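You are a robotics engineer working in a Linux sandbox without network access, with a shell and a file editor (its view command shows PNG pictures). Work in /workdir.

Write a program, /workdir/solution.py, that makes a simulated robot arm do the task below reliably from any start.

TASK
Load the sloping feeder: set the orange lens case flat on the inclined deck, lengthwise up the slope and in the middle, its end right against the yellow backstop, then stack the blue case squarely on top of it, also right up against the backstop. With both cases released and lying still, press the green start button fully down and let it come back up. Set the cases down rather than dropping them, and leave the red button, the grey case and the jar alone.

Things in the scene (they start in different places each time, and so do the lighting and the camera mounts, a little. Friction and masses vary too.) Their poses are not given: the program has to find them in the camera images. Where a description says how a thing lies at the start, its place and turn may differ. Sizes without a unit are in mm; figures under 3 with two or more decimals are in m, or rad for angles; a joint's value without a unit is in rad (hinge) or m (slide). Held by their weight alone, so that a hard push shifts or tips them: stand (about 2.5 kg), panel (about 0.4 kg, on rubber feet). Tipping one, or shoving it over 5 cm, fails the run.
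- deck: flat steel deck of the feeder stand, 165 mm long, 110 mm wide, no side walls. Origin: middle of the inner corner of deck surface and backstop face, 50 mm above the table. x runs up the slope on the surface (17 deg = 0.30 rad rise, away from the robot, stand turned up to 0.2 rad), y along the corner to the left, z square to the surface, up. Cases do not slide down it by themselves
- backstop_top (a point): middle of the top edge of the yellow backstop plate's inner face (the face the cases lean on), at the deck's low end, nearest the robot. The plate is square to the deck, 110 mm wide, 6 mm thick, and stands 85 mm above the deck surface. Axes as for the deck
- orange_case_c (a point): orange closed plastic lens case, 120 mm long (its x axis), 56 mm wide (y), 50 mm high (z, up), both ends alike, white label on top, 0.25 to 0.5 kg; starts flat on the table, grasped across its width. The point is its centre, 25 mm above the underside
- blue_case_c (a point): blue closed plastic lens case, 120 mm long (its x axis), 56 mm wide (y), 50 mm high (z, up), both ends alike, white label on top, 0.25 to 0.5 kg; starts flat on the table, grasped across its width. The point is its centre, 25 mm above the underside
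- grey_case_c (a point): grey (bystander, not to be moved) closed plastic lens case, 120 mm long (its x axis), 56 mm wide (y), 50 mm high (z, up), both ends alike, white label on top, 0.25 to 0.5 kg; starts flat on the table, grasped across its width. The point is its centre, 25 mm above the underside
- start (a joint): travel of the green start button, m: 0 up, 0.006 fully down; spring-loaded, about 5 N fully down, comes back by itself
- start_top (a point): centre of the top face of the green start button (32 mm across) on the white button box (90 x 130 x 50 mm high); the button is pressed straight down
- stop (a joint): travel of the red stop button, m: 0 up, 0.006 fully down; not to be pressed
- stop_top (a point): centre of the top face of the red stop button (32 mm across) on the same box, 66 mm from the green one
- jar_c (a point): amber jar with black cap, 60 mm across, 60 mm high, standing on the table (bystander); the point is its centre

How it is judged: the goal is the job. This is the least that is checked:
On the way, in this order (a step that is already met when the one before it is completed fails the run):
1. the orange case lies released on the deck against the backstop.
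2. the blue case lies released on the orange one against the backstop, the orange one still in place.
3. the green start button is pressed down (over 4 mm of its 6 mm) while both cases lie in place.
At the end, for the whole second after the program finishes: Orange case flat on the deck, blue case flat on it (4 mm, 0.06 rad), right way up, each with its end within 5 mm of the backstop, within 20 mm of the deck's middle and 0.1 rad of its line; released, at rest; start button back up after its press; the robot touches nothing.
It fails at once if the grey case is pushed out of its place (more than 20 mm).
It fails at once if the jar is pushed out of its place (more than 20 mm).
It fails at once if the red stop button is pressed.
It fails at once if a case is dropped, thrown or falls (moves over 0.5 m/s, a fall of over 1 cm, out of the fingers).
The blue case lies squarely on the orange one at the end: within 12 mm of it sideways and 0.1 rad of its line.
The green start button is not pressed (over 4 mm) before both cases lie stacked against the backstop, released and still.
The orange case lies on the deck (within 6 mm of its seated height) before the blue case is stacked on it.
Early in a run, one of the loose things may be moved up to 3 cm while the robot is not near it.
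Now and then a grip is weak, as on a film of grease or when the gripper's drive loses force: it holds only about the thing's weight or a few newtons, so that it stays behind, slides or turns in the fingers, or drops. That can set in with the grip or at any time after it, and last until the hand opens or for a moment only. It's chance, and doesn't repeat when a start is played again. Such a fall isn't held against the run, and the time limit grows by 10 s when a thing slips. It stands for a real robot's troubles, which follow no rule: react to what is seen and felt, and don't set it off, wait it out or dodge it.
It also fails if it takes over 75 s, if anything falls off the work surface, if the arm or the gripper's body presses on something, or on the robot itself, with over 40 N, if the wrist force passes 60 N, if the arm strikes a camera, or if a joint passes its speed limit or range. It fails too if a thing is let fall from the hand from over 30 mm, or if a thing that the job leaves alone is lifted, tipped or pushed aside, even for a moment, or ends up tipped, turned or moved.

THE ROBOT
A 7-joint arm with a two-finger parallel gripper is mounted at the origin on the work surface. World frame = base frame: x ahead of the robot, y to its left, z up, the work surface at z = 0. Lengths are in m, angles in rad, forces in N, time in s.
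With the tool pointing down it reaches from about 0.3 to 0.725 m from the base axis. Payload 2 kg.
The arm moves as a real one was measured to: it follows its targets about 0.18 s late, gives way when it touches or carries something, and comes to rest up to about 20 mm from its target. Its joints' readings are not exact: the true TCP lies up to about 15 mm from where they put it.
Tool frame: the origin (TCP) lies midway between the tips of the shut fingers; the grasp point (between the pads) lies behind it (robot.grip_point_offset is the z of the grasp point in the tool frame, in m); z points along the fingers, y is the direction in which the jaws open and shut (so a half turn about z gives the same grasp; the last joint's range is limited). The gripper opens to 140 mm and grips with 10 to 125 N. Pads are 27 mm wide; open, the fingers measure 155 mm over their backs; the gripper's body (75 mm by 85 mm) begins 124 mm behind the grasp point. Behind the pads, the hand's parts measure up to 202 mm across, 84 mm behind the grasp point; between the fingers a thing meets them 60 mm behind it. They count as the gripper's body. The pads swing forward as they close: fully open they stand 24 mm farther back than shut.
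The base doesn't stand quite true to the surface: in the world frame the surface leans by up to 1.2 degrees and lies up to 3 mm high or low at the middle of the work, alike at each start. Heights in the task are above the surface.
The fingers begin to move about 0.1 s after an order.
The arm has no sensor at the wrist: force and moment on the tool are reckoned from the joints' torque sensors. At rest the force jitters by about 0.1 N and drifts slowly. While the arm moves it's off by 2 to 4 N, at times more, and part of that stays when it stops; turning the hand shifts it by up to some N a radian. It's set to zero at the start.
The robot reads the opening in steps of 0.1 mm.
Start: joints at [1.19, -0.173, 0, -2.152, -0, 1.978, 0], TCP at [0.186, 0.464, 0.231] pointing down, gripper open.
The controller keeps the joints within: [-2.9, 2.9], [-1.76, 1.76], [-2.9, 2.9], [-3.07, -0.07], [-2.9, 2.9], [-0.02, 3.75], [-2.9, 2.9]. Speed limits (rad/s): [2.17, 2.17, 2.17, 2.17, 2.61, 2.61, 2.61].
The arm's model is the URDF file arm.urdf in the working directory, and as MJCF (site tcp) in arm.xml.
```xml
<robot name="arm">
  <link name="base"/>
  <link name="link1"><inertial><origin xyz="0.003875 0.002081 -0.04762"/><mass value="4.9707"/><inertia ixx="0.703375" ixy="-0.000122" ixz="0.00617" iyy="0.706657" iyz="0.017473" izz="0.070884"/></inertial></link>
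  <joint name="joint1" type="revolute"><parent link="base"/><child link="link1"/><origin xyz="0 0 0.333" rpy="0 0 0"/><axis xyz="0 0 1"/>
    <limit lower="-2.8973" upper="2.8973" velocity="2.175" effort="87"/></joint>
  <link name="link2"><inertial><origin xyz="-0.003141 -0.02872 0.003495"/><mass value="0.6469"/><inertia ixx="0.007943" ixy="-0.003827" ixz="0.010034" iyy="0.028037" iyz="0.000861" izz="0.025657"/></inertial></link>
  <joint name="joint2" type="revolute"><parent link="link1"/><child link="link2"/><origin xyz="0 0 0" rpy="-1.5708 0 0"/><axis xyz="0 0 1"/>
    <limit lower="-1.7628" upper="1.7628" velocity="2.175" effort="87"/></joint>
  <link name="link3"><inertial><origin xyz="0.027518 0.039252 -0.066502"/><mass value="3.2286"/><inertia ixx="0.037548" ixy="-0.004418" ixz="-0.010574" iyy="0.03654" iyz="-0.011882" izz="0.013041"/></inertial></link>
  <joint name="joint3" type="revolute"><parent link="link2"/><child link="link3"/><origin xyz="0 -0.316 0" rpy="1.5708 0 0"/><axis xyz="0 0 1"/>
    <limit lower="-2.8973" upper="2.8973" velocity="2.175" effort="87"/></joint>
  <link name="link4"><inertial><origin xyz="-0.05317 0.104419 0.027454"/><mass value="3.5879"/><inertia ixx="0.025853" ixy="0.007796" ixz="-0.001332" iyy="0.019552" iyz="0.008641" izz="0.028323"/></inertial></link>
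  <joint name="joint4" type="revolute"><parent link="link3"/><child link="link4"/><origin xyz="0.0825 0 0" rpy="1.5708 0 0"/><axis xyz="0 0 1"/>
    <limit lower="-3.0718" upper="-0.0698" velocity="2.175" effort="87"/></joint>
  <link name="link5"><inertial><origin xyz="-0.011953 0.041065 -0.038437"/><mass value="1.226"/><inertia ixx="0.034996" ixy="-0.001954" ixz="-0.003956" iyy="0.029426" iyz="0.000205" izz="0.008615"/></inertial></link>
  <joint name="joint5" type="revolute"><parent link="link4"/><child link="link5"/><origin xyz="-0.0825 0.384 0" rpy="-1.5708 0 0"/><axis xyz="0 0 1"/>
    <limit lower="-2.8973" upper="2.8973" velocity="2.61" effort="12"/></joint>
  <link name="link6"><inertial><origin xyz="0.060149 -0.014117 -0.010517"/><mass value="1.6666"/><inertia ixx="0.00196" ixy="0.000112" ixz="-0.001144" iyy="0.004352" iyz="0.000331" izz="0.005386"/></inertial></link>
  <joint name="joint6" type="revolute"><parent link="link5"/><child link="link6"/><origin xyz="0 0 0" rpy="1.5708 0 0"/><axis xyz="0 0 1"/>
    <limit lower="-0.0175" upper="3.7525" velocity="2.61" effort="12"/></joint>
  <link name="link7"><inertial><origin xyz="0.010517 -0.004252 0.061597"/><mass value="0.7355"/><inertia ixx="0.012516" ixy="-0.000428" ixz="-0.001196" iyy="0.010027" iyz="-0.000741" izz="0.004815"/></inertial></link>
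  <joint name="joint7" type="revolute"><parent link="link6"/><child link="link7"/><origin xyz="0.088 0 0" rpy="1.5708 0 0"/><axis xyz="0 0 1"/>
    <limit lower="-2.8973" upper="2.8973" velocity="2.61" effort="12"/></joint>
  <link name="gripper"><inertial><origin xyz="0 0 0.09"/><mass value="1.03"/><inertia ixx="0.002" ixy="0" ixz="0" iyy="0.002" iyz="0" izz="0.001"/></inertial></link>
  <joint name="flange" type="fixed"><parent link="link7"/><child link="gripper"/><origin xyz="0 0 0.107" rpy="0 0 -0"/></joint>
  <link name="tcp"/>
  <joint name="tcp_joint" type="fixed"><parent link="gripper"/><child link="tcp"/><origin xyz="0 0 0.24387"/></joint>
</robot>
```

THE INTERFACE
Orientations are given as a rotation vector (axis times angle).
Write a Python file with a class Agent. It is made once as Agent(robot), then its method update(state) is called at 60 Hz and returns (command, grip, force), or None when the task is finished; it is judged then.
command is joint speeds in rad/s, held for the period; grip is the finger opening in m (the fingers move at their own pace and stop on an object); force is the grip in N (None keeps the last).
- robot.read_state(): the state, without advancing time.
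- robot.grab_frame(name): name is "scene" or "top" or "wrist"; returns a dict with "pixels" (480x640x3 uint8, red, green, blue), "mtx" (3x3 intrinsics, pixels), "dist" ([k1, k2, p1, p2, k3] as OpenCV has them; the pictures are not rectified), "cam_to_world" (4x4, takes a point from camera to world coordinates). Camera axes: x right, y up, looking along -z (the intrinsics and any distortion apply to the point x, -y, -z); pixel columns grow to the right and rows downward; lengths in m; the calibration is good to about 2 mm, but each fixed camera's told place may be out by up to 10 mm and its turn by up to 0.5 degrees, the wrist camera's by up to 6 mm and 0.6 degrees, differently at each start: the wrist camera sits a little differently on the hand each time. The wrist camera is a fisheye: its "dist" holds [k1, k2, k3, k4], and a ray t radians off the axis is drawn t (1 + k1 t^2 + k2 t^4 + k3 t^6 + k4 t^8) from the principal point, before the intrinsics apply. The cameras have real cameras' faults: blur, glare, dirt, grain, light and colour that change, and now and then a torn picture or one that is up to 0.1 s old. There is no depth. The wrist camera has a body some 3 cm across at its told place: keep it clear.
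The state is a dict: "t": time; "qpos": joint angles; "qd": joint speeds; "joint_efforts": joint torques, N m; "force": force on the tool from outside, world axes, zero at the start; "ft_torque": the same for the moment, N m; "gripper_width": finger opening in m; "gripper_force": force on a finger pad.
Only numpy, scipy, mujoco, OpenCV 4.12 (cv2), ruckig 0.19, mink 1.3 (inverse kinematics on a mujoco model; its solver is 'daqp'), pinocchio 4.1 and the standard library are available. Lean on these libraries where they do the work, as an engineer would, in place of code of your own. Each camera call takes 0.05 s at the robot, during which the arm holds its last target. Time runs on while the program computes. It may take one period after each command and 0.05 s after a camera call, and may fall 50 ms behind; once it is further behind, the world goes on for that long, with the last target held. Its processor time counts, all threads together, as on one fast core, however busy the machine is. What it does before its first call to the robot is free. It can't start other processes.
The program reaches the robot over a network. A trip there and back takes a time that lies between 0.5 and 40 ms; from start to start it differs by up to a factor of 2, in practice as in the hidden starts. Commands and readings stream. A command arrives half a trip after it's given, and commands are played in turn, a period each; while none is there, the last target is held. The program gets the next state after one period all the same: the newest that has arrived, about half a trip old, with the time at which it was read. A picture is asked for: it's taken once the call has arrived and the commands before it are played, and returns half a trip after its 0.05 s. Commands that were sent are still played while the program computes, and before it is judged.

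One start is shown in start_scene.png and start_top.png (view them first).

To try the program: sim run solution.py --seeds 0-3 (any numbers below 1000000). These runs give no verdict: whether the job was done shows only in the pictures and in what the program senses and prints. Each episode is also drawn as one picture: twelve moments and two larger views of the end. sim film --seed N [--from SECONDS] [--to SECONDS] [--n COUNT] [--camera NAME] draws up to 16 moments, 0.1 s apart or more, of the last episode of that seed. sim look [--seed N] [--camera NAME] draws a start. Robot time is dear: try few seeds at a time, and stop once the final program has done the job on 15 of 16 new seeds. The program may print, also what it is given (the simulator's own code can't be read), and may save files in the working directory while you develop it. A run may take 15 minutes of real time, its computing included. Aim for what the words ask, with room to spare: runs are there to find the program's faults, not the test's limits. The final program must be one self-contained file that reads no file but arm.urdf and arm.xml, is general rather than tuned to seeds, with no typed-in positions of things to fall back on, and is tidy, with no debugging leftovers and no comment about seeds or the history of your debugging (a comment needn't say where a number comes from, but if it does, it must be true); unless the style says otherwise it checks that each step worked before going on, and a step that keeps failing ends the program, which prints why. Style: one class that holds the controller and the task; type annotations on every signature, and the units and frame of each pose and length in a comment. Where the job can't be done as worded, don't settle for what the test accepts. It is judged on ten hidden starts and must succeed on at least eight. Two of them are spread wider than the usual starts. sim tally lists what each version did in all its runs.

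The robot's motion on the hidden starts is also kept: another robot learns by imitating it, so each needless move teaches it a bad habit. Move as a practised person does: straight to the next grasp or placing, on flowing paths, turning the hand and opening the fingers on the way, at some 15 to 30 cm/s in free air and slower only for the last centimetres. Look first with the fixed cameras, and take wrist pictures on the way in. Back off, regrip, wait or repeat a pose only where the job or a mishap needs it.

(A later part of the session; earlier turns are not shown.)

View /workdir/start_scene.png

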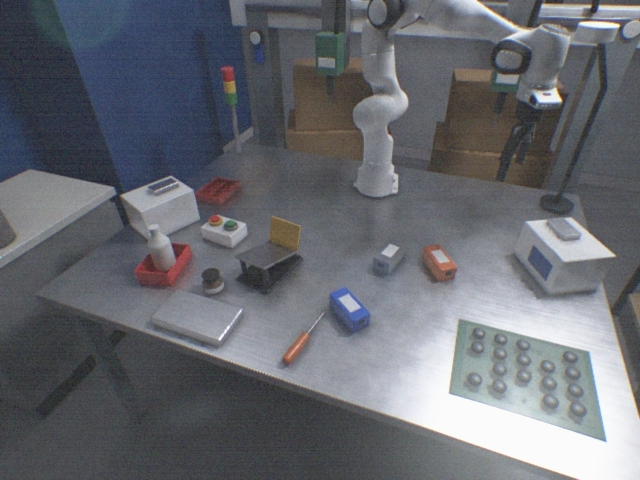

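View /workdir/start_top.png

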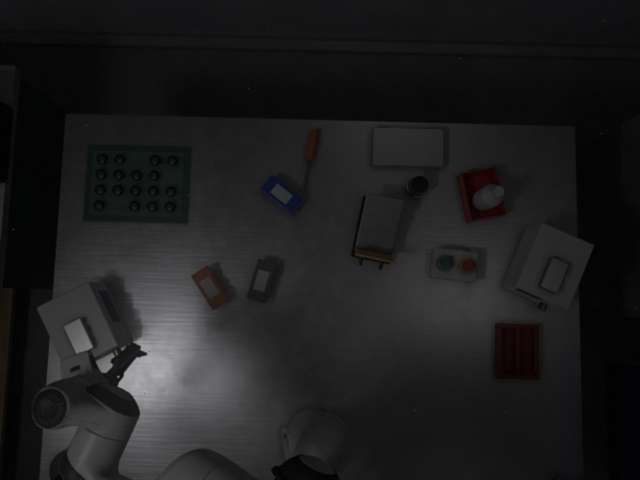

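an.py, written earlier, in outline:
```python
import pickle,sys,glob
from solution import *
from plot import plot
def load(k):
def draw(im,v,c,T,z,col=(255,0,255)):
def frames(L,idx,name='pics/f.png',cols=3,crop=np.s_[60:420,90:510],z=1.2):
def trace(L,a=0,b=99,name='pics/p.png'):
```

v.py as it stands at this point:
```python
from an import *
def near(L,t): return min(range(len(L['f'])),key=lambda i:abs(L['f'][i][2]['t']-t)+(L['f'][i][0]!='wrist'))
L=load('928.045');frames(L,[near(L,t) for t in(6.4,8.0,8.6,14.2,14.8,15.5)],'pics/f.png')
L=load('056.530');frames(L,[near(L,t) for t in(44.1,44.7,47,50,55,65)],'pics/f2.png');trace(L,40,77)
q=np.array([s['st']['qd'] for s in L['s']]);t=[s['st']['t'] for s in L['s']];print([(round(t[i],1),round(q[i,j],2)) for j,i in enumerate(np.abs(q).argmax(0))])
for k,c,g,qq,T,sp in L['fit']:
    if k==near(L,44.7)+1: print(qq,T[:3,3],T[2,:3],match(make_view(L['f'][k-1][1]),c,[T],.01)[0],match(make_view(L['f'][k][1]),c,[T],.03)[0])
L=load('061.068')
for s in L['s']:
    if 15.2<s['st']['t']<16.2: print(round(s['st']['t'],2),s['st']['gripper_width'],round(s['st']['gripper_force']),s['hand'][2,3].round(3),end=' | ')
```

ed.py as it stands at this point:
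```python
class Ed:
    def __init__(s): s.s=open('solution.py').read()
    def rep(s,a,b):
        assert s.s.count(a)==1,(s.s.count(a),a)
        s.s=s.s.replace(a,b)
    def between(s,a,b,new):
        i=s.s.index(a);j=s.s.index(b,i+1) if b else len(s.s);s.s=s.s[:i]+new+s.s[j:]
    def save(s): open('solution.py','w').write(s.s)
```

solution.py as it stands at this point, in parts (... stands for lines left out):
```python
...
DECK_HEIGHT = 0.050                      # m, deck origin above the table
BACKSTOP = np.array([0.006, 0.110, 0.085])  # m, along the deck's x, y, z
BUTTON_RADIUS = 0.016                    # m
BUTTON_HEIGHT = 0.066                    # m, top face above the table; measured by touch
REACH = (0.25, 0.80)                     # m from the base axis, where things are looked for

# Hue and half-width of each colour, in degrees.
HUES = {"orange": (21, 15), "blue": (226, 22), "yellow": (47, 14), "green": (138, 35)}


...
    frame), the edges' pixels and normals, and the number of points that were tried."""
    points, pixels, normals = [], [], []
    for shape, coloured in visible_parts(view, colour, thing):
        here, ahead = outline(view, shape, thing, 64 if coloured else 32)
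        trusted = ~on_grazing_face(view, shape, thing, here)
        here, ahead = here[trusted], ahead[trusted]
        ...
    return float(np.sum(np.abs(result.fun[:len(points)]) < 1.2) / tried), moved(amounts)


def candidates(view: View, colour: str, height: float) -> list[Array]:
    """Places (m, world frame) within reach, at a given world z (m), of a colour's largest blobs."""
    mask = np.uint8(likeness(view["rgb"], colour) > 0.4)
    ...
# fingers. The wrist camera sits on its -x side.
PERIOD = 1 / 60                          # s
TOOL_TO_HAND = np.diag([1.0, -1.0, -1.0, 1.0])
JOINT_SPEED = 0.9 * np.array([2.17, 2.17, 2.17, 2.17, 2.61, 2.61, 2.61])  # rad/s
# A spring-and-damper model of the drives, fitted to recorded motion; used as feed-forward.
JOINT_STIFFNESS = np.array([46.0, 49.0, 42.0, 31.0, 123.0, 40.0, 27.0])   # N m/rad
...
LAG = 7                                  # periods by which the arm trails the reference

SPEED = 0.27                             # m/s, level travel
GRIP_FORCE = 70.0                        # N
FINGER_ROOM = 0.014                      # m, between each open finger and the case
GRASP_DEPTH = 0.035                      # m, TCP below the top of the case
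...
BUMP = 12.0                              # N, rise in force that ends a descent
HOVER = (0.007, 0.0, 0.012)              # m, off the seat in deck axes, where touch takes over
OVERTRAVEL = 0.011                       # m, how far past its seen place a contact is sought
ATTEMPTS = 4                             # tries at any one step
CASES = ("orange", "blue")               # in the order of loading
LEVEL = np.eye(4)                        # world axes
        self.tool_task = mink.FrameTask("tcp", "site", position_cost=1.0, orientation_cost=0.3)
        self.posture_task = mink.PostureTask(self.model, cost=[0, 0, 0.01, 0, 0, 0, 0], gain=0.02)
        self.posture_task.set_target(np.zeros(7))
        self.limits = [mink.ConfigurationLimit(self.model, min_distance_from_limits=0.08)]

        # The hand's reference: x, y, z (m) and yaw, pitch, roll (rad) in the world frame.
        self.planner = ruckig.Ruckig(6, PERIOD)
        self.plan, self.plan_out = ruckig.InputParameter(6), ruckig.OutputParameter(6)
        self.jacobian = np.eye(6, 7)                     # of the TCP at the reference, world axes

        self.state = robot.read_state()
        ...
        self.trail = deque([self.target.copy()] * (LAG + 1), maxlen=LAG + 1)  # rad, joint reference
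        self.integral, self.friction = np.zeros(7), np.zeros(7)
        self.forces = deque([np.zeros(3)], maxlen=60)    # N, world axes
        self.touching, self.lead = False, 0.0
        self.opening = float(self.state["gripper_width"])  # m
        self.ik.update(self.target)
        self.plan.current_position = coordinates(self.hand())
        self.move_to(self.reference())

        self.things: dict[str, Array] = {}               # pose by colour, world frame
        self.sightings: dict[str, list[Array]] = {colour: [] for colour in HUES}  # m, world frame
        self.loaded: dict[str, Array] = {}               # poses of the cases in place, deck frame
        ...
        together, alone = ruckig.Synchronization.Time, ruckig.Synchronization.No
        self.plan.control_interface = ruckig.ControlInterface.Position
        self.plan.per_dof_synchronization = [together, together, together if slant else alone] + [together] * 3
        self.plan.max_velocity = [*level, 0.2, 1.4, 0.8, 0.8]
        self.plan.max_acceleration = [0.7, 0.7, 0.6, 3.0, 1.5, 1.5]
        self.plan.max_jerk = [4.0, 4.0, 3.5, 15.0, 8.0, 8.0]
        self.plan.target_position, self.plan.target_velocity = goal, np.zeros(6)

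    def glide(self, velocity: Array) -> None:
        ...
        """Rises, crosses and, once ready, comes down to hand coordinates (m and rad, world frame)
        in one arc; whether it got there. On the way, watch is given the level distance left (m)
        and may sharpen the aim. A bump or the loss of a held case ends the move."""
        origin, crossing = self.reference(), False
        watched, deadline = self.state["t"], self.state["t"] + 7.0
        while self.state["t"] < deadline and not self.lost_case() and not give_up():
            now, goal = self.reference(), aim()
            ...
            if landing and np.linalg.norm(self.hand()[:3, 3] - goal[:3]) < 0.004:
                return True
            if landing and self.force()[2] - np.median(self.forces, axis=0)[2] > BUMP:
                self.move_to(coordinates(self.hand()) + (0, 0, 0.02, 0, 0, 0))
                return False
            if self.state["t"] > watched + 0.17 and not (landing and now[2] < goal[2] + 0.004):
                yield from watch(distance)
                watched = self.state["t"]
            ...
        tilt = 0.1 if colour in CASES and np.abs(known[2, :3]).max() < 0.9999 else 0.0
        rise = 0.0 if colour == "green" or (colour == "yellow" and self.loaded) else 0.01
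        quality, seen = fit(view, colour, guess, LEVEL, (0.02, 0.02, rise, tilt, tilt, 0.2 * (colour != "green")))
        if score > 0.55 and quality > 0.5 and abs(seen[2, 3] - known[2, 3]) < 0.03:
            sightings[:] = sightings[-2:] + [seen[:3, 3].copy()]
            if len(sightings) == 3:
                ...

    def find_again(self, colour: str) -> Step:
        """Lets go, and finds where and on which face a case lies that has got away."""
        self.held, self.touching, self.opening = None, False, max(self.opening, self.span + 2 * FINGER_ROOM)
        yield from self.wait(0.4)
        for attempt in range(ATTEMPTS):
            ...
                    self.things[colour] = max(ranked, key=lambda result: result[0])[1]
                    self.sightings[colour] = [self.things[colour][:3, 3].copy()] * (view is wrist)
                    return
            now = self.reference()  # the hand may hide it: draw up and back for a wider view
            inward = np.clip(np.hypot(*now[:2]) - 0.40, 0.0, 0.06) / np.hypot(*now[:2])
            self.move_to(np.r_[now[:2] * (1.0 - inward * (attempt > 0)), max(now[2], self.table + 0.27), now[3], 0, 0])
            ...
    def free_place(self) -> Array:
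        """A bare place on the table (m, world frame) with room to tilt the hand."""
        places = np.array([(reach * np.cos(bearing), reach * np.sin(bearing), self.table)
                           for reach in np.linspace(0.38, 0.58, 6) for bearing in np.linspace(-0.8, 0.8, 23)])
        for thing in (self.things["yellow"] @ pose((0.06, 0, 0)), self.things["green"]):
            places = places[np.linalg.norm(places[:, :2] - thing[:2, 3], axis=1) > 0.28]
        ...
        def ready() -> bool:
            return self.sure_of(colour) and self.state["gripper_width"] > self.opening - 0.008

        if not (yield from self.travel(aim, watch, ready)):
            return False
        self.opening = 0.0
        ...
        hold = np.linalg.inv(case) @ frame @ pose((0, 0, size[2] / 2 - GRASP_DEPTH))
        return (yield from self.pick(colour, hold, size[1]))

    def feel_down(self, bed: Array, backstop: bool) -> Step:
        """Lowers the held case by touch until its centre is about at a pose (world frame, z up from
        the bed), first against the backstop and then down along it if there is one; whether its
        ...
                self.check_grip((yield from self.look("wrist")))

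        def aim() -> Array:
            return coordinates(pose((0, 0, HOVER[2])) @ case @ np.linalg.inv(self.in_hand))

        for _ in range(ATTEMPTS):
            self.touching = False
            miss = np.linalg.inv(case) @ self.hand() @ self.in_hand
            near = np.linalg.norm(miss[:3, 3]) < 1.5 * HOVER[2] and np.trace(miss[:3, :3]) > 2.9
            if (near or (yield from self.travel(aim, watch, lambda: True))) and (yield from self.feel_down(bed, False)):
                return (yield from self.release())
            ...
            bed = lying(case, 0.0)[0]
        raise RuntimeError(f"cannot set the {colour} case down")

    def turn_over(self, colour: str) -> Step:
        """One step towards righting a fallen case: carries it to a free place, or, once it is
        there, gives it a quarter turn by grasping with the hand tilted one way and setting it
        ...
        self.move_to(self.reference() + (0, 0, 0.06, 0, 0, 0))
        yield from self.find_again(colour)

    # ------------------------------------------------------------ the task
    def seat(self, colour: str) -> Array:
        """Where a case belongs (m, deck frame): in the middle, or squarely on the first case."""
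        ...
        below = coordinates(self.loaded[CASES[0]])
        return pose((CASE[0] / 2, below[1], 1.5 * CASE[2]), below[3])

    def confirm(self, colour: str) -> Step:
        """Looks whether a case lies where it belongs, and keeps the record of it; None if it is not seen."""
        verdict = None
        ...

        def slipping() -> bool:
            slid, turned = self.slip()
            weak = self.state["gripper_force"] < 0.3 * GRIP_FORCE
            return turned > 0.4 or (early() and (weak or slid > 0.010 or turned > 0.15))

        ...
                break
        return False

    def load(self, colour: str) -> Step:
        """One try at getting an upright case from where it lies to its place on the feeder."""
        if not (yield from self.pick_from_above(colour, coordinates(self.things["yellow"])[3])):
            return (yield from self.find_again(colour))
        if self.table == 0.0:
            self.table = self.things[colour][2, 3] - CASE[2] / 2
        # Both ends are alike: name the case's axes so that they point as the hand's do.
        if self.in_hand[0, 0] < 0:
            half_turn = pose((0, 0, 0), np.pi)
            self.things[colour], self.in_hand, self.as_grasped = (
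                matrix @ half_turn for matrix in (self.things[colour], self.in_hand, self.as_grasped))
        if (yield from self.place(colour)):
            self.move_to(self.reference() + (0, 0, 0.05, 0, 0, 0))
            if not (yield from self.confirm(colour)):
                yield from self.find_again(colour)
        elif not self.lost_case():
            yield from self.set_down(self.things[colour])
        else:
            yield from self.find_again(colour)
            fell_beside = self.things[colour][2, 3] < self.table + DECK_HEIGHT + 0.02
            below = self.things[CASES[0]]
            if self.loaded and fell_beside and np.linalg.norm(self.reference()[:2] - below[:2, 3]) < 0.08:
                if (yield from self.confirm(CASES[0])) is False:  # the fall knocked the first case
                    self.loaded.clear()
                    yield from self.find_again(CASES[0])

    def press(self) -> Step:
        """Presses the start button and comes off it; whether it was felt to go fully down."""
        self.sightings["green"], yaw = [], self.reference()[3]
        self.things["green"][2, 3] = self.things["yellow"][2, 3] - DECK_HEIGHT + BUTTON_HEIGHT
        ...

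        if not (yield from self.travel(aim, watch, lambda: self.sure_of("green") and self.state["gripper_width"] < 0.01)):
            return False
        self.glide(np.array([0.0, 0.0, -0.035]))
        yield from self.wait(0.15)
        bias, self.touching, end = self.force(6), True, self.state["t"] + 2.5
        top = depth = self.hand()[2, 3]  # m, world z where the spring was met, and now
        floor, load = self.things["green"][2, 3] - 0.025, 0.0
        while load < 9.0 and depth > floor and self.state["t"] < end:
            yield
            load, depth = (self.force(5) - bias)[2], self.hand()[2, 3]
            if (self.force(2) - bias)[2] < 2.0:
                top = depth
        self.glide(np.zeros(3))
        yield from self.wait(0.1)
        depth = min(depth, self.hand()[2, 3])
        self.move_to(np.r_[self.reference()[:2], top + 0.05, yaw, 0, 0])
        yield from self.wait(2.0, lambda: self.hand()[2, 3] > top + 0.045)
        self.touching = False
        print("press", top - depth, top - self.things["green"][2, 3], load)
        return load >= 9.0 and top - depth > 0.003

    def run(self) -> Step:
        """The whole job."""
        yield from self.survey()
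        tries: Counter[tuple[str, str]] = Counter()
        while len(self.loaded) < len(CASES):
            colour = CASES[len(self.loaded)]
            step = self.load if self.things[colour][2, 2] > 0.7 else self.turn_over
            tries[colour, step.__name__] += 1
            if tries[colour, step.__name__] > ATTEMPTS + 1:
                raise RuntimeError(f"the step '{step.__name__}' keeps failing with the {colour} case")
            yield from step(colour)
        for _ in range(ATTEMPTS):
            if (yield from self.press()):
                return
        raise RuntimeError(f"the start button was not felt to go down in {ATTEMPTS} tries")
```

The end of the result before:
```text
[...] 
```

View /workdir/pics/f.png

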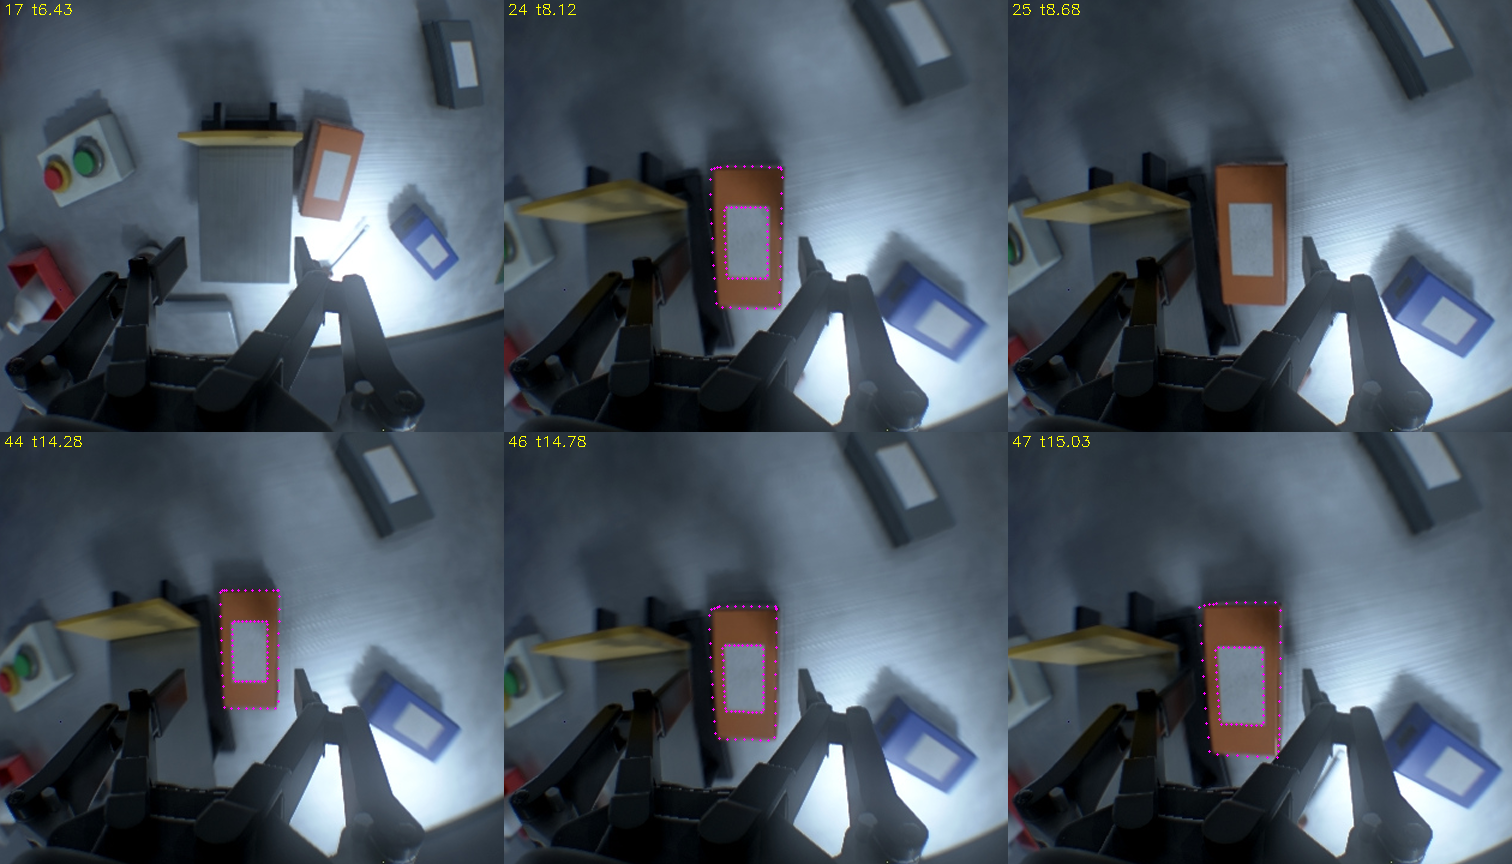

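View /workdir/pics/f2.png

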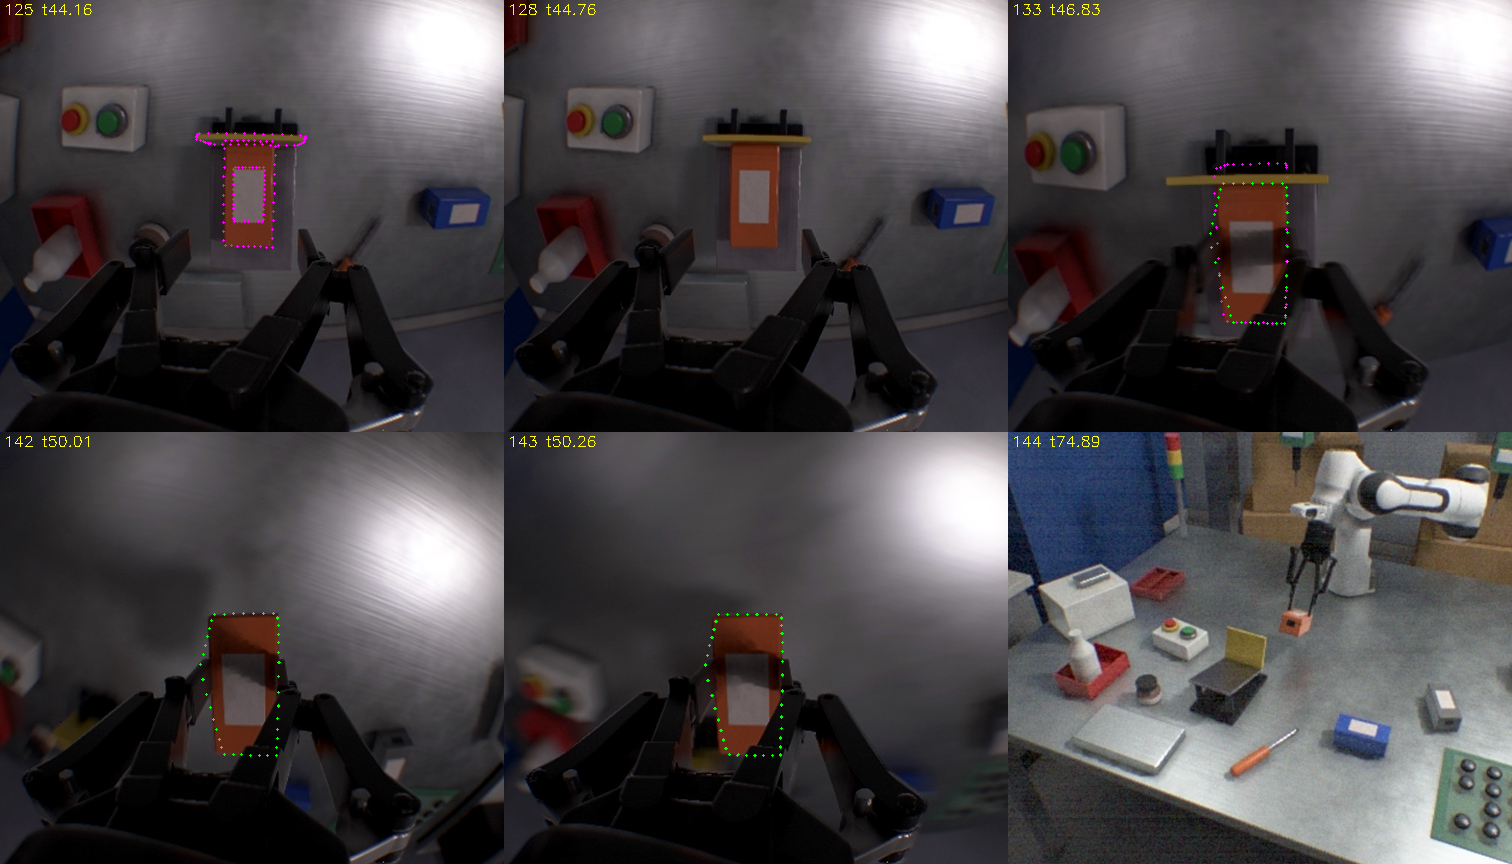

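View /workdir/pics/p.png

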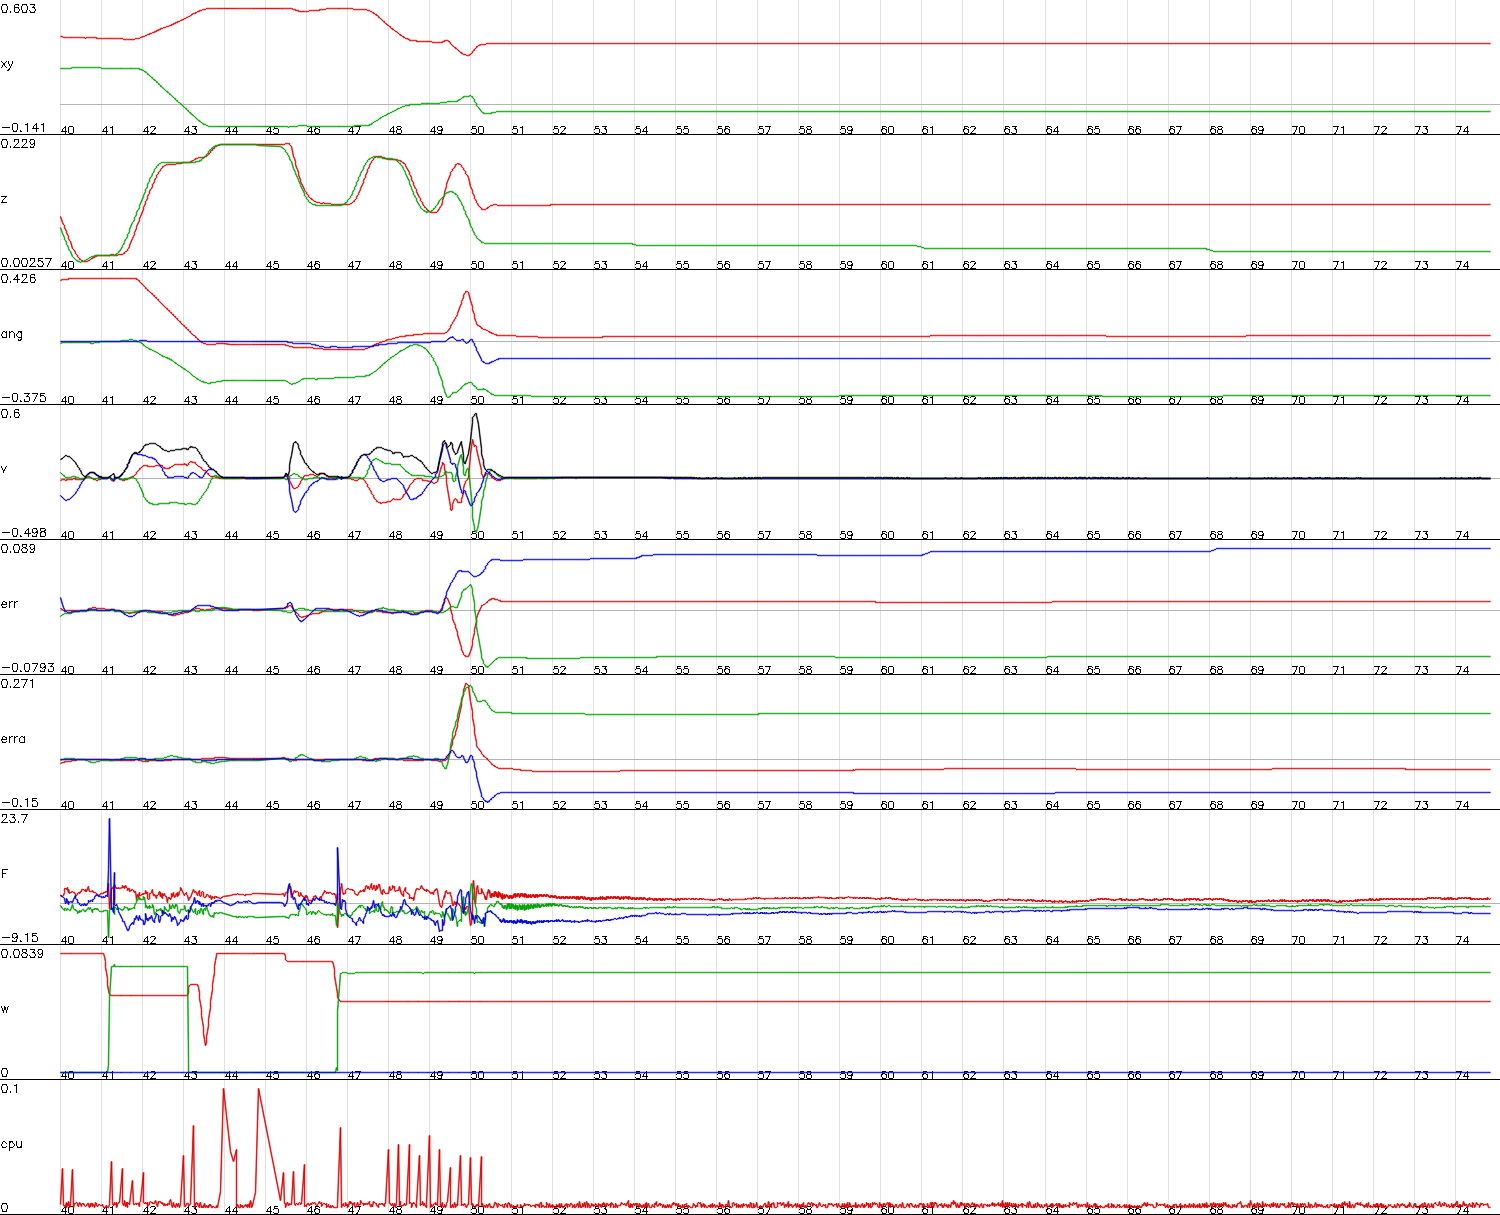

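```bash
cd /workdir; cat > v.py <<'E'
from an import *
rows=[]
for key in ['061.068','915.015','928.045','525.613','542.725']:
    L=load(key);S=L['s'];tc=np.array([s['touch'] for s in S]);st=[i for i in np.flatnonzero(np.diff(tc*1)==1) if S[i]['op']==0 and S[i]['held'] is None]
    for i in st:
        Q=S[i-20:i+100];t=[s['st']['t'] for s in Q];b=np.mean([s['st']['force'][2] for s in S[i-5:i+1]])
        rows.append((key,t,[[s['st']['force'][2]-b for s in Q],[min(12,1e3*(s['hand'][2,3]-S[i]['things']['green'][2,3])) for s in Q],[s['st']['gripper_force'] for s in Q],[2]*len(Q)]))
plot(rows,'pics/p.png',H=220)
E
python v.py
```

View /workdir/pics/p.png

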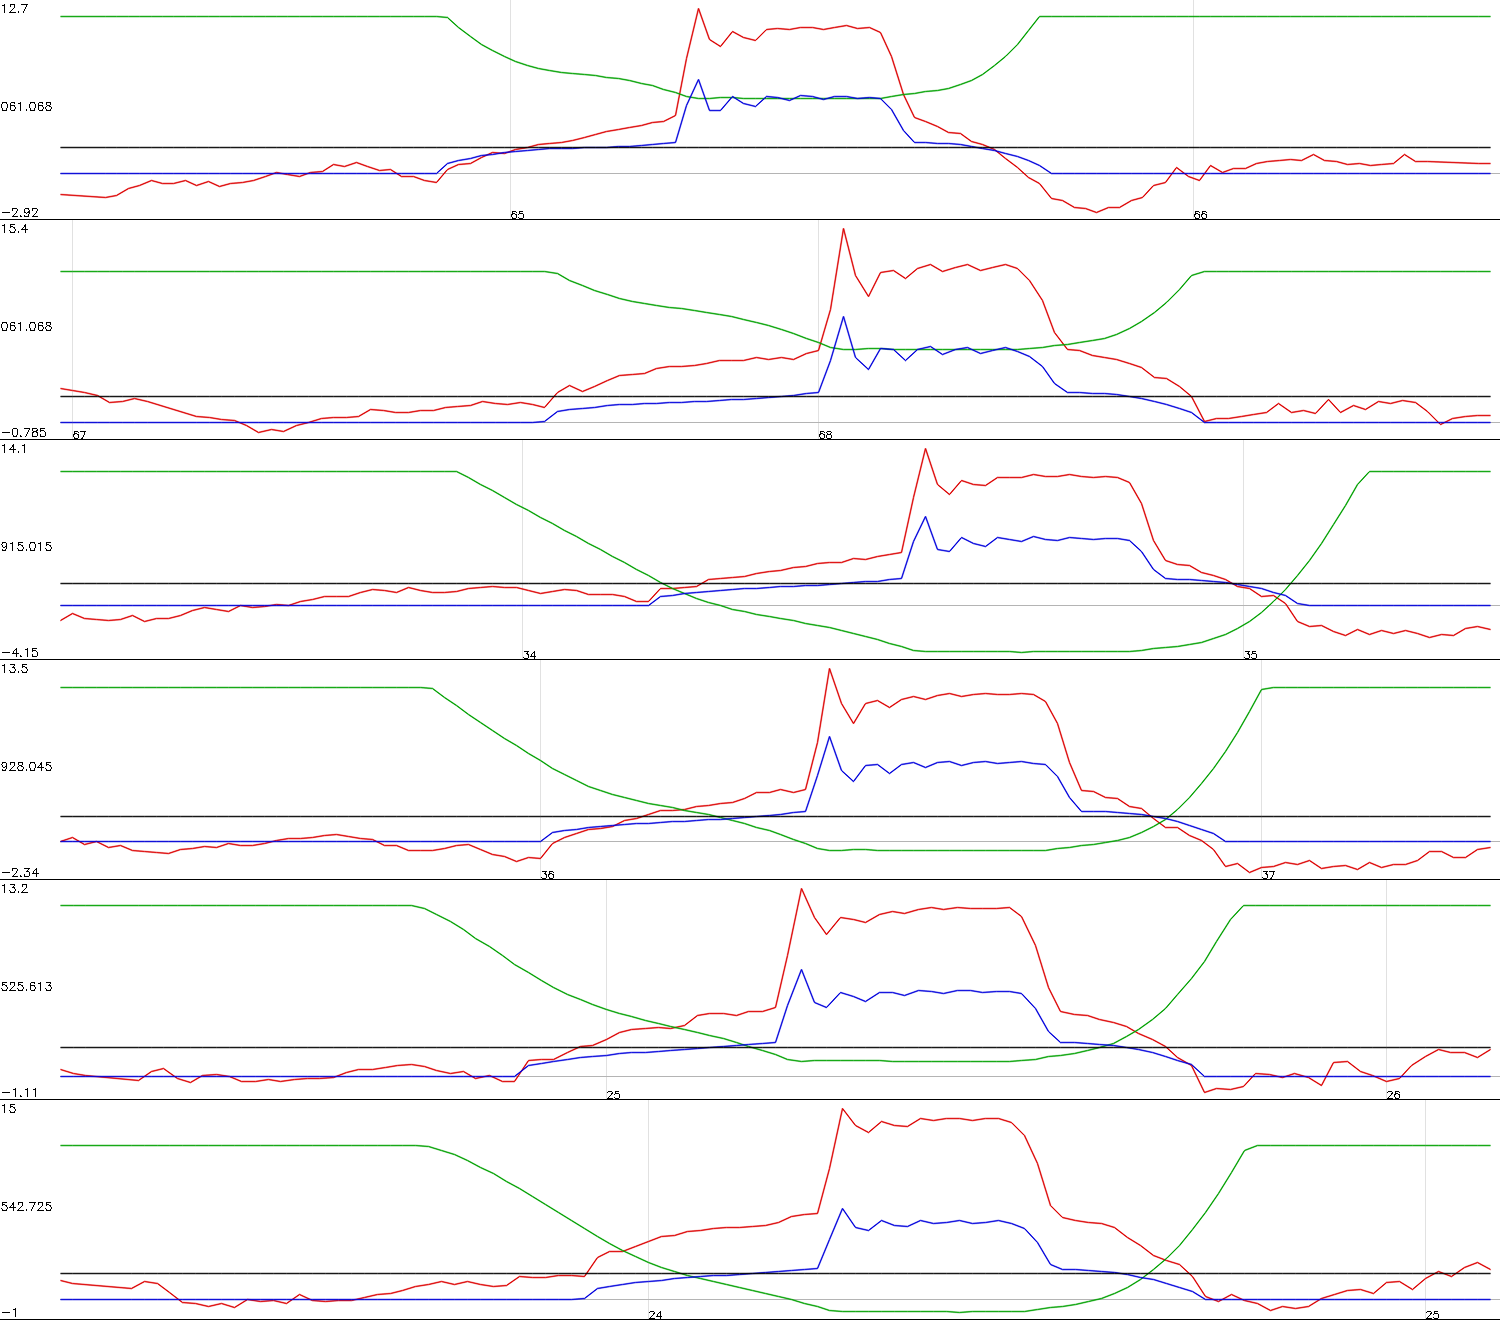

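```bash
cd /workdir; python - <<'E'
from ed import Ed
e=Ed()
e.rep('BUTTON_HEIGHT = 0.066 ','BUTTON_HEIGHT = 0.071 ')
e.rep('JOINT_SPEED = 0.9 *','JOINT_SPEED = 0.8 *')
e.rep('min_distance_from_limits=0.08','min_distance_from_limits=0.04')
e.rep('def candidates(','''def label_evidence(view: View, colour: str, case: Array) -> float:
    """Positive if the label's outline is found where a case's pose puts it, negative if that
    face is in plain view and bare, and 0 if the picture cannot tell."""
    points, pixels, normals, _ = find_edges(view, colour, case, 3)
    close = np.abs(((project(view, transform(case, points)) - pixels) * normals).sum(axis=1)) < 1.5
    share = np.sum(close & np.all(np.abs(points[:, :2]) < LABEL / 2 + 1e-4, axis=1)) / LABEL_POINTS
    eye = transform(np.linalg.inv(case), view["pose"][:3, 3])
    return share - 0.35 if eye[2] > 0.45 * np.linalg.norm(eye) else max(share - 0.35, 0.0)


def candidates(''')
e.rep('64 if coloured else 32','SHAPE_POINTS if coloured else LABEL_POINTS')
e.rep('''
# Hue and half''','''SHAPE_POINTS, LABEL_POINTS = 64, 32      # edges sought round a thing and round a label

# Hue and half''')
e.rep('''        self.touching, self.lead = False, 0.0
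''','''        self.touching = False                            # in contact, the integral is held
        self.bumped = False                              # the last descent ran into something
        self.lead = 0.0                                  # s, by which the target is sent ahead
        self.descent = RISE_SPEED                        # m/s, limit on the way down
''')
e.rep('GRIP_FORCE = 70.0 ','RISE_SPEED = 0.20                        # m/s, up and down\nGRIP_FORCE = 70.0 ')
e.rep('''        self.plan.max_velocity = [*level, 0.2, 1.4, 0.8, 0.8]
        self.plan.max_acceleration = [0.7, 0.7, 0.6, 3.0, 1.5, 1.5]
        self.plan.max_jerk = [4.0, 4.0, 3.5, 15.0, 8.0, 8.0]
''','''        self.plan.max_velocity = [*level, RISE_SPEED if goal[2] > self.reference()[2] else self.descent, 1.4, 1.0, 1.0]
''')
e.rep('''        self.jacobian = np.eye''','''        self.plan.max_acceleration = [0.7, 0.7, 0.6, 3.0, 1.5, 1.5]
        self.plan.max_jerk = [4.0, 4.0, 3.5, 15.0, 8.0, 8.0]
        self.jacobian = np.eye''')
e.rep('''        origin, crossing = self.reference(), False
''','''        origin, crossing, self.bumped = self.reference(), False, False
''')
e.rep('''                self.move_to(coordinates(self.hand()) + (0, 0, 0.02, 0, 0, 0))
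                return False
''','''                self.move_to(coordinates(self.hand()) + (0, 0, 0.04, 0, 0, 0))
                self.bumped = True
                return False
            if np.linalg.norm(self.tool_task.compute_error(self.ik)[:3]) > 0.015:
                raise RuntimeError("the arm cannot reach where the hand must go")
''')
e.rep('''        self.move_to(self.reference())
''','''        self.move_to(self.reference())
        self.tool_task.set_target_from_configuration(self.ik)
''')
e.rep('''        if score > 0.55 and quality > 0.5 and''','''        if colour in CASES and abs(known[2, 2]) < 0.7 and quality > 0.35 and label_evidence(view, colour, seen) < -0.2:
            self.things[colour] = known @ pose((0, 0, 0), roll=np.pi)  # the label is on the far side
        elif score > 0.55 and quality > 0.5 and''')
e.between('        self.held, self.touching, self.opening = None, False','            now = self.reference()  # the hand may','''        self.held, self.touching, self.opening = None, False, min(self.span + 2 * FINGER_ROOM, 0.14)
        yield from self.wait(0.4, lambda: self.state["gripper_width"] > self.opening - 0.01)
        spread, wrist = (0.02, 0.02, 0.005, 0.1, 0.1, 0.2), (yield from self.look("wrist"))
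        quality, case = fit(wrist, colour, match(wrist, colour, [self.things[colour]], 0.02)[1], LEVEL, spread)
        if quality > 0.7 and label_evidence(wrist, colour, case) > 0.3:  # it has stayed where it lay
            self.things[colour], self.sightings[colour] = case, [case[:3, 3].copy()]
            return
        self.descent = 0.4 * RISE_SPEED  # it may lie close to something
        for attempt in range(ATTEMPTS):
            wrist, scene = (yield from self.look("wrist")), (yield from self.look("scene"))
            for view, other in [(wrist, scene), (scene, wrist)][:1 + (attempt > 0)]:
                matches = sorted((match(view, colour, poses, 0.03) for poses in self.fallen_poses(view, colour)),
                                 key=lambda result: -result[0])
                ranked = []
                for score, guess in [result for result in matches[:8] if result[0] > 0.6]:
                    quality, case = fit(view, colour, guess, LEVEL, spread)
                    elsewhere = label_evidence(other, colour, match(other, colour, [case], 0.03)[1])
                    if quality > 0.65:
                        ranked.append((score + 0.5 * quality + label_evidence(view, colour, case) + 0.3 * elsewhere, case))
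                if ranked:
                    self.things[colour] = max(ranked, key=lambda result: result[0])[1]
                    self.sightings[colour] = [self.things[colour][:3, 3].copy()] * (view is wrist)
                    return
''')
e.rep('np.linspace(0.38, 0.58, 6)','np.linspace(0.42, 0.58, 5)')
e.between('    def pick(','        def aim()','''    def cramped(self, hand: Array, span: float) -> bool:
        """Whether the open hand would meet the feeder at a grasp (world frame) of span (m)."""
        finger, knuckle = span / 2 + FINGER_ROOM + 0.010, 0.055 + 0.3 * (span + 2 * FINGER_ROOM)  # m, half-widths
        outer = np.array([(x, side * y, z) for x in (-0.016, 0.016) for side in (-1, -0.7, 0.7, 1)
                          for y, z in ((finger, 0.0), (finger + 0.010, 0.06), (knuckle, 0.10))])
        x, y, z = transform(np.linalg.inv(self.things["yellow"]) @ hand, outer).T
        height = np.where(x < 0.003, BACKSTOP[2], CASE[2] * len(self.loaded) * (np.abs(y) < CASE[1] / 2 + 0.005))
        return bool(np.any((np.abs(y) < BACKSTOP[1] / 2 + 0.004) & (x > -0.035) & (x < 0.17) & (z < height)))

    def grasp_from_above(self, colour: str, next_yaw: float, by_ends: bool = False) -> tuple[Array, float]:
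        """The hand's pose (m, case's frame) and the span (m) of a grasp across a case or by its
        ends, whichever way round turns least on the way there and on to a hand yaw (rad)."""
        case = self.things[colour]
        bearing, across = np.arctan2(case[1, 3], case[0, 3]), by_ends * np.pi / 2
        frame, size = lying(case, np.clip((self.reference()[3] + next_yaw) / 2, bearing - 1.0, bearing + 1.0) - across)
        depth = GRASP_DEPTH + 0.010 * by_ends  # wide pads stand farther back
        return np.linalg.inv(case) @ frame @ pose((0, 0, size[2] / 2 - depth), across), size[0 if by_ends else 1]

    def rename_axes(self, turn: Array) -> None:
        """Changes which of the held case's faces is which, by a turn in its own frame."""
        self.things[self.held], self.in_hand, self.as_grasped = (
            matrix @ turn for matrix in (self.things[self.held], self.in_hand, self.as_grasped))

    def pick(self, colour: str, hold: Array, span: float) -> Step:
        """Grasps a case that is span (m) wide between the pads, with the hand at the pose hold
        (m, case's frame); whether it is in the fingers. If not, its pose is brought up to date."""
        self.span, self.opening = span, min(span + 2 * FINGER_ROOM, 0.14)
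        label_side = self.things[colour][:3, 2].copy()

        def misjudged() -> bool:
            return self.things[colour][:3, 2] @ label_side < 0

''')
e.between('        if not (yield from self.travel(aim, watch, ready)):','    def feel_down','''        arrived = yield from self.travel(aim, watch, ready, misjudged)
        self.descent = RISE_SPEED
        if arrived:
            self.opening = 0.0
            yield from self.wait(0.5, lambda: self.state["gripper_force"] > 0.5 * GRIP_FORCE)
        if not arrived or abs(self.state["gripper_width"] - span) > 0.009:
            if not misjudged():
                yield from self.find_again(colour)
            return False
        self.held, self.in_hand = colour, np.linalg.inv(hold)
        self.in_hand[:3, 3] = transform(np.linalg.inv(self.hand()), self.things[colour][:3, 3]) * (1, 0, 1)
        self.as_grasped = self.in_hand.copy()
        view = yield from self.look("wrist")
        # The opening tells the case's width from its height, and so on which face it lies.
        if span < CASE[0] - 0.01 and (self.state["gripper_width"] > 0.0512) != (span > 0.053):
            turns = [pose((0, 0, 0), roll=roll) for roll in (np.pi / 2, -np.pi / 2)]
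            self.rename_axes(min(turns, key=lambda turn: (self.things[colour] @ turn)[2, 2]))
            self.span = CASE[1] + CASE[2] - span
        self.check_grip(view)
        self.as_grasped = self.in_hand.copy()
        return True

''')
e.rep('''            return coordinates(pose((0, 0, HOVER[2])) @ case @ np.linalg.inv(self.in_hand))
''','''            return coordinates(pose((0, 0, 0.018)) @ case @ np.linalg.inv(self.in_hand))
''')
e.rep('< 1.5 * HOVER[2] and','< 0.025 and')
e.between('    def turn_over','    # ------------------------------------------------------------ the task','''    def roll_axis(self, colour: str) -> Array:
        """The level axis (world axes) about which a quarter turn brings a case's label upwards."""
        case = self.things[colour]
        axis = case[:3, 1 if abs(case[2, 0]) > 0.7 else 0] * (1, 1, 0)
        return axis * np.sign(axis @ np.cross(case[:3, 2], (0, 0, 1)) + 1e-9) / np.linalg.norm(axis)

    def askew(self, colour: str, place: Array) -> float:
        """The turn about z (rad) that points a case's roll axis from the base at a place (m, world frame)."""
        axis = self.roll_axis(colour)
        return wrap(np.arctan2(place[1], place[0]) - np.arctan2(axis[1], axis[0]))

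    def fetch(self, colour: str) -> Step:
        """Carries a fallen case to a free place, by its ends if there is no room at its sides."""
        place = self.free_place()
        bearing = np.arctan2(place[1], place[0])
        hold, span = self.grasp_from_above(colour, bearing)
        if self.cramped(self.things[colour] @ hold, span) or (self.bumped and self.span < CASE[0] - 0.01):
            hold, span = self.grasp_from_above(colour, bearing, by_ends=True)
        if (yield from self.pick(colour, hold, span)):
            yaw = bearing + wrap(self.reference()[3] + self.askew(colour, place) - bearing)
            case = pose((0, 0, 0), yaw) @ self.as_grasped
            case[:3, 3] = place + (0, 0, lying(case, 0.0)[1][2] / 2)
            yield from self.set_down(case)

    def turn_over(self, colour: str) -> Step:
        """Gives a case a quarter turn: grasps it with the hand tilted one way, and sets it down
        with the hand tilted the other."""
        case, axis = self.things[colour], self.roll_axis(colour)
        yaw = np.arctan2(axis[1], axis[0]) + np.pi / 2
        bearing = np.arctan2(case[1, 3], case[0, 3])
        yaw = bearing + np.copysign(np.pi / 2, self.reference()[3] - bearing) + wrap(yaw - bearing - np.pi / 2)
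        tilt = np.pi / 4 * np.sign(axis[:2] @ (-np.sin(yaw), np.cos(yaw)))
        span, beyond = (CASE[1], 0.005) if abs(case[2, 0]) > 0.7 else (CASE[0], 0.018)  # m; TCP past the centre
        hold = np.linalg.inv(case) @ pose(case[:3, 3], yaw, -tilt) @ pose((0, 0, -beyond))
        if (yield from self.pick(colour, hold, span)):
            turned = pose((0, 0, 0), yaw, tilt) @ self.as_grasped
            turned[:3, 3] = self.things[colour][:3, 3] + (0, 0, (lying(turned, 0.0)[1][2] - lying(case, 0.0)[1][2]) / 2)
            yield from self.set_down(turned)
            if self.things[colour][2, 2] > 0.7:  # see that the label is on top
                self.move_to(self.reference() + (0, 0, 0.04, 0, 0, 0))
                yield from self.find_again(colour)

''')
e.between('    def confirm','    def place','''    def confirm(self, colour: str, slack: float = 1.0) -> Step:
        """Looks whether a case lies where it belongs, and keeps the record of it; None if it is
        not seen. Slack widens the limits for a look from afar."""
        verdict = None
        for _ in range(3):
            case = yield from self.inspect(colour)
            if case is not None:
                self.things[colour] = self.things["yellow"] @ case
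                gap, sideways, height, yaw = coordinates(np.linalg.inv(self.seat(colour)) @ case)[:4]
                verdict = bool(np.all(np.abs([max(gap, 0.0), sideways, height, yaw]) < slack * SEATED))
            if verdict:
                self.loaded[colour] = case
                break
        return verdict

''')
e.rep('ATTEMPTS = 4 ','SEATED = np.array([0.0038, 0.009, 0.010, 0.06])  # limits: gap, sideways, height (m), yaw (rad)\nATTEMPTS = 4 ')
e.rep('< 0.3 * GRIP_FORCE','< 0.4 * GRIP_FORCE')
e.between('    def load(','    def press','''    def load(self, colour: str) -> Step:
        """One try at getting an upright case from where it lies to its place on the feeder."""
        if not (yield from self.pick(colour, *self.grasp_from_above(colour, coordinates(self.things["yellow"])[3]))):
            return
        if self.table == 0.0:
            self.table = self.things[colour][2, 3] - CASE[2] / 2
        if self.in_hand[0, 0] < 0:  # both ends are alike
            self.rename_axes(pose((0, 0, 0), np.pi))
        if self.in_hand[2, 2] > 0.7 and (yield from self.place(colour)):
            self.move_to(self.reference() + (0, 0, 0.05, 0, 0, 0))
            if not (yield from self.confirm(colour)):
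                yield from self.find_again(colour)
        elif not self.lost_case():
            yield from self.set_down(self.things[colour])
        else:
            yield from self.find_again(colour)
            fell_beside = self.things[colour][2, 3] < self.table + DECK_HEIGHT
            over_first = np.linalg.norm(self.reference()[:2] - self.things[CASES[0]][:2, 3]) < 0.08
            if self.loaded and fell_beside and over_first and (yield from self.confirm(CASES[0], 2.0)) is False:
                self.loaded.clear()  # the fall has knocked the first case out of place

''')
e.between('        self.glide(np.array([0.0, 0.0, -0.035]))','','''        self.glide(np.array([0.0, 0.0, -0.035]))
        yield from self.wait(0.15)
        bias, self.touching = self.force(6), True
        touches: list[float] = []  # m, world z of the TCP while the pads bear on the button

        def feel(done: bool) -> bool:
            if self.state["gripper_force"] > 0.3:
                touches.append(self.hand()[2, 3])
            return done

        top = self.things["green"][2, 3]
        yield from self.wait(2.5, lambda: feel((self.force(5) - bias)[2] > 9.0 or self.hand()[2, 3] < top - 0.025))
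        self.move_to(np.r_[self.reference()[:2], top + 0.05, yaw, 0, 0])
        yield from self.wait(2.0, lambda: feel(self.hand()[2, 3] > top + 0.045))
        self.touching = False
        print("press", touches[0] - min(touches), touches[-1] - min(touches), touches[0] - top)
        return bool(touches) and touches[0] - min(touches) > 0.0042 and touches[-1] - min(touches) > 0.003

    def next_step(self, colour: str) -> Callable[[str], Step]:
        """What a case that is not yet in place needs next."""
        case = self.things[colour]
        if case[2, 2] > 0.7:
            hold, span = self.grasp_from_above(colour, 0.0)
            return self.fetch if self.bumped or self.cramped(case @ hold, span) else self.load
        place = self.free_place()
        has_room = np.linalg.norm(case[:2, 3] - place[:2]) < 0.04 and abs(self.askew(colour, place)) < 0.3
        return self.turn_over if has_room else self.fetch

    def run(self) -> Step:
        """The whole job."""
        yield from self.survey()
        tries: Counter[tuple[str, str]] = Counter()
        while len(self.loaded) < len(CASES):
            colour = CASES[len(self.loaded)]
            step = self.next_step(colour)
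            tries[colour, step.__name__] += 1
            if tries[colour, step.__name__] > ATTEMPTS:
                raise RuntimeError(f"the step '{step.__name__}' keeps failing with the {colour} case")
            yield from step(colour)
        for _ in range(ATTEMPTS):
            if (yield from self.press()):
                return
        raise RuntimeError(f"the start button was not felt to go down and come back in {ATTEMPTS} tries")
''')
e.rep('ATTEMPTS = 4 ','ATTEMPTS = 5 ')
e.rep('whether it was felt to go fully down."""','whether it was felt to go down and come back."""')
e.save()
s=open('devtail.txt').read().replace("'turn_over'","'turn_over', 'fetch'");open('devtail.txt','w').write(s)
s=open('drop.txt').read().replace("{c: s.rng.uniform(.25, .7) for c in CASES}","{CASES[s.rng.integers(2)]: s.rng.uniform(.25, .7)}");open('drop.txt','w').write(s)
E
cat > v.py <<'E'
from an import *
import time
class R:
    def read_state(s): return D[0]['st']
D=[pickle.load(open(f,'rb')) for f in sorted(glob.glob('data/p0*'))]
for d in D:
    A=Agent(R());fr={n:d[n][0] for n in('top','scene','wrist')};A.robot.grab_frame=lambda n:fr[n]
    for _ in A.survey(): pass
    print([A.next_step(c).__name__ for c in CASES],A.free_place(),end=' ')
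for key in ['061.068','056.530','915.015','928.045']:
  L=load(key);print()
  for k in range(5,len(L['f'])-2):
    if L['f'][k][0]!='scene': continue
    c=[f[1] for f in L['fit'] if f[0]==k][0]
    A=Agent(R());S=min(L['s'],key=lambda s:abs(s['st']['t']-L['f'][k][2]['t']-.05));A.things=dict(S['things']);old=A.things[c];A.things[c]=pose((.4,.5,.02));A.loaded={'orange':np.eye(4)} if c=='blue' else {};A.plan.current_position=S['ref'];A.table=.0
    A.robot.grab_frame=lambda n:L['f'][k-1 if n=='wrist' else k][1];A.wait=lambda *a:iter(())
    t=time.process_time()
    for _ in A.find_again(c): pass
    print(round(S['st']['t'],1),c,A.things[c][:3,3],A.things[c][2,:3].round(2),old[2,:3].round(2),A.next_step(c).__name__,round(time.process_time()-t,2))
E
OMP_NUM_THREADS=1 python v.py
```

```text
['load', 'load'] [0.3332 0.2557 0.    ] ['load', 'load'] [0.4024 0.1205 0.    ] ['load', 'load'] [0.2926 0.3013 0.    ] ['load', 'load'] [0.2926 0.3013 0.    ] ['load', 'load'] [0.3332 0.2557 0.    ] ['load', 'load'] [0.41   0.0909 0.    ] ['load', 'load'] [0.3205 0.33   0.    ] ['load', 'load'] [0.3332 0.2557 0.    ] ['load', 'load'] [0.2926 0.3013 0.    ] ['load', 'load'] [0.3484 0.3587 0.    ] ['load', 'load'] [0.4333 0.3856 0.    ] ['load', 'load'] [0.2926 0.3013 0.    ] 
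Traceback (most recent call last):
  File "/workdir/v.py", line 19, in <module>
    print(round(S['st']['t'],1),c,A.things[c][:3,3],A.things[c][2,:3].round(2),old[2,:3].round(2),A.next_step(c).__name__,round(time.process_time()-t,2))
                                                                                                  ~~~~~~~~~~~^^^
  File "/workdir/solution.py", line 952, in next_step
    place = self.free_place()
  File "/workdir/solution.py", line 659, in free_place
    return places[np.argmin(clutter(self.overview, places, 0.11) + 0.1 * clutter(self.overview, places, 0.20))]
                            ~~~~~~~^^^^^^^^^^^^^^^^^^^^^^^^^^^^^
  File "/workdir/solution.py", line 281, in clutter
    shade = np.log(cv2.GaussianBlur(view["rgb"].mean(axis=2), (0, 0), 1.5) + 10.0)
                                    ~~~~^^^^^^^
KeyError: 'rgb'
```

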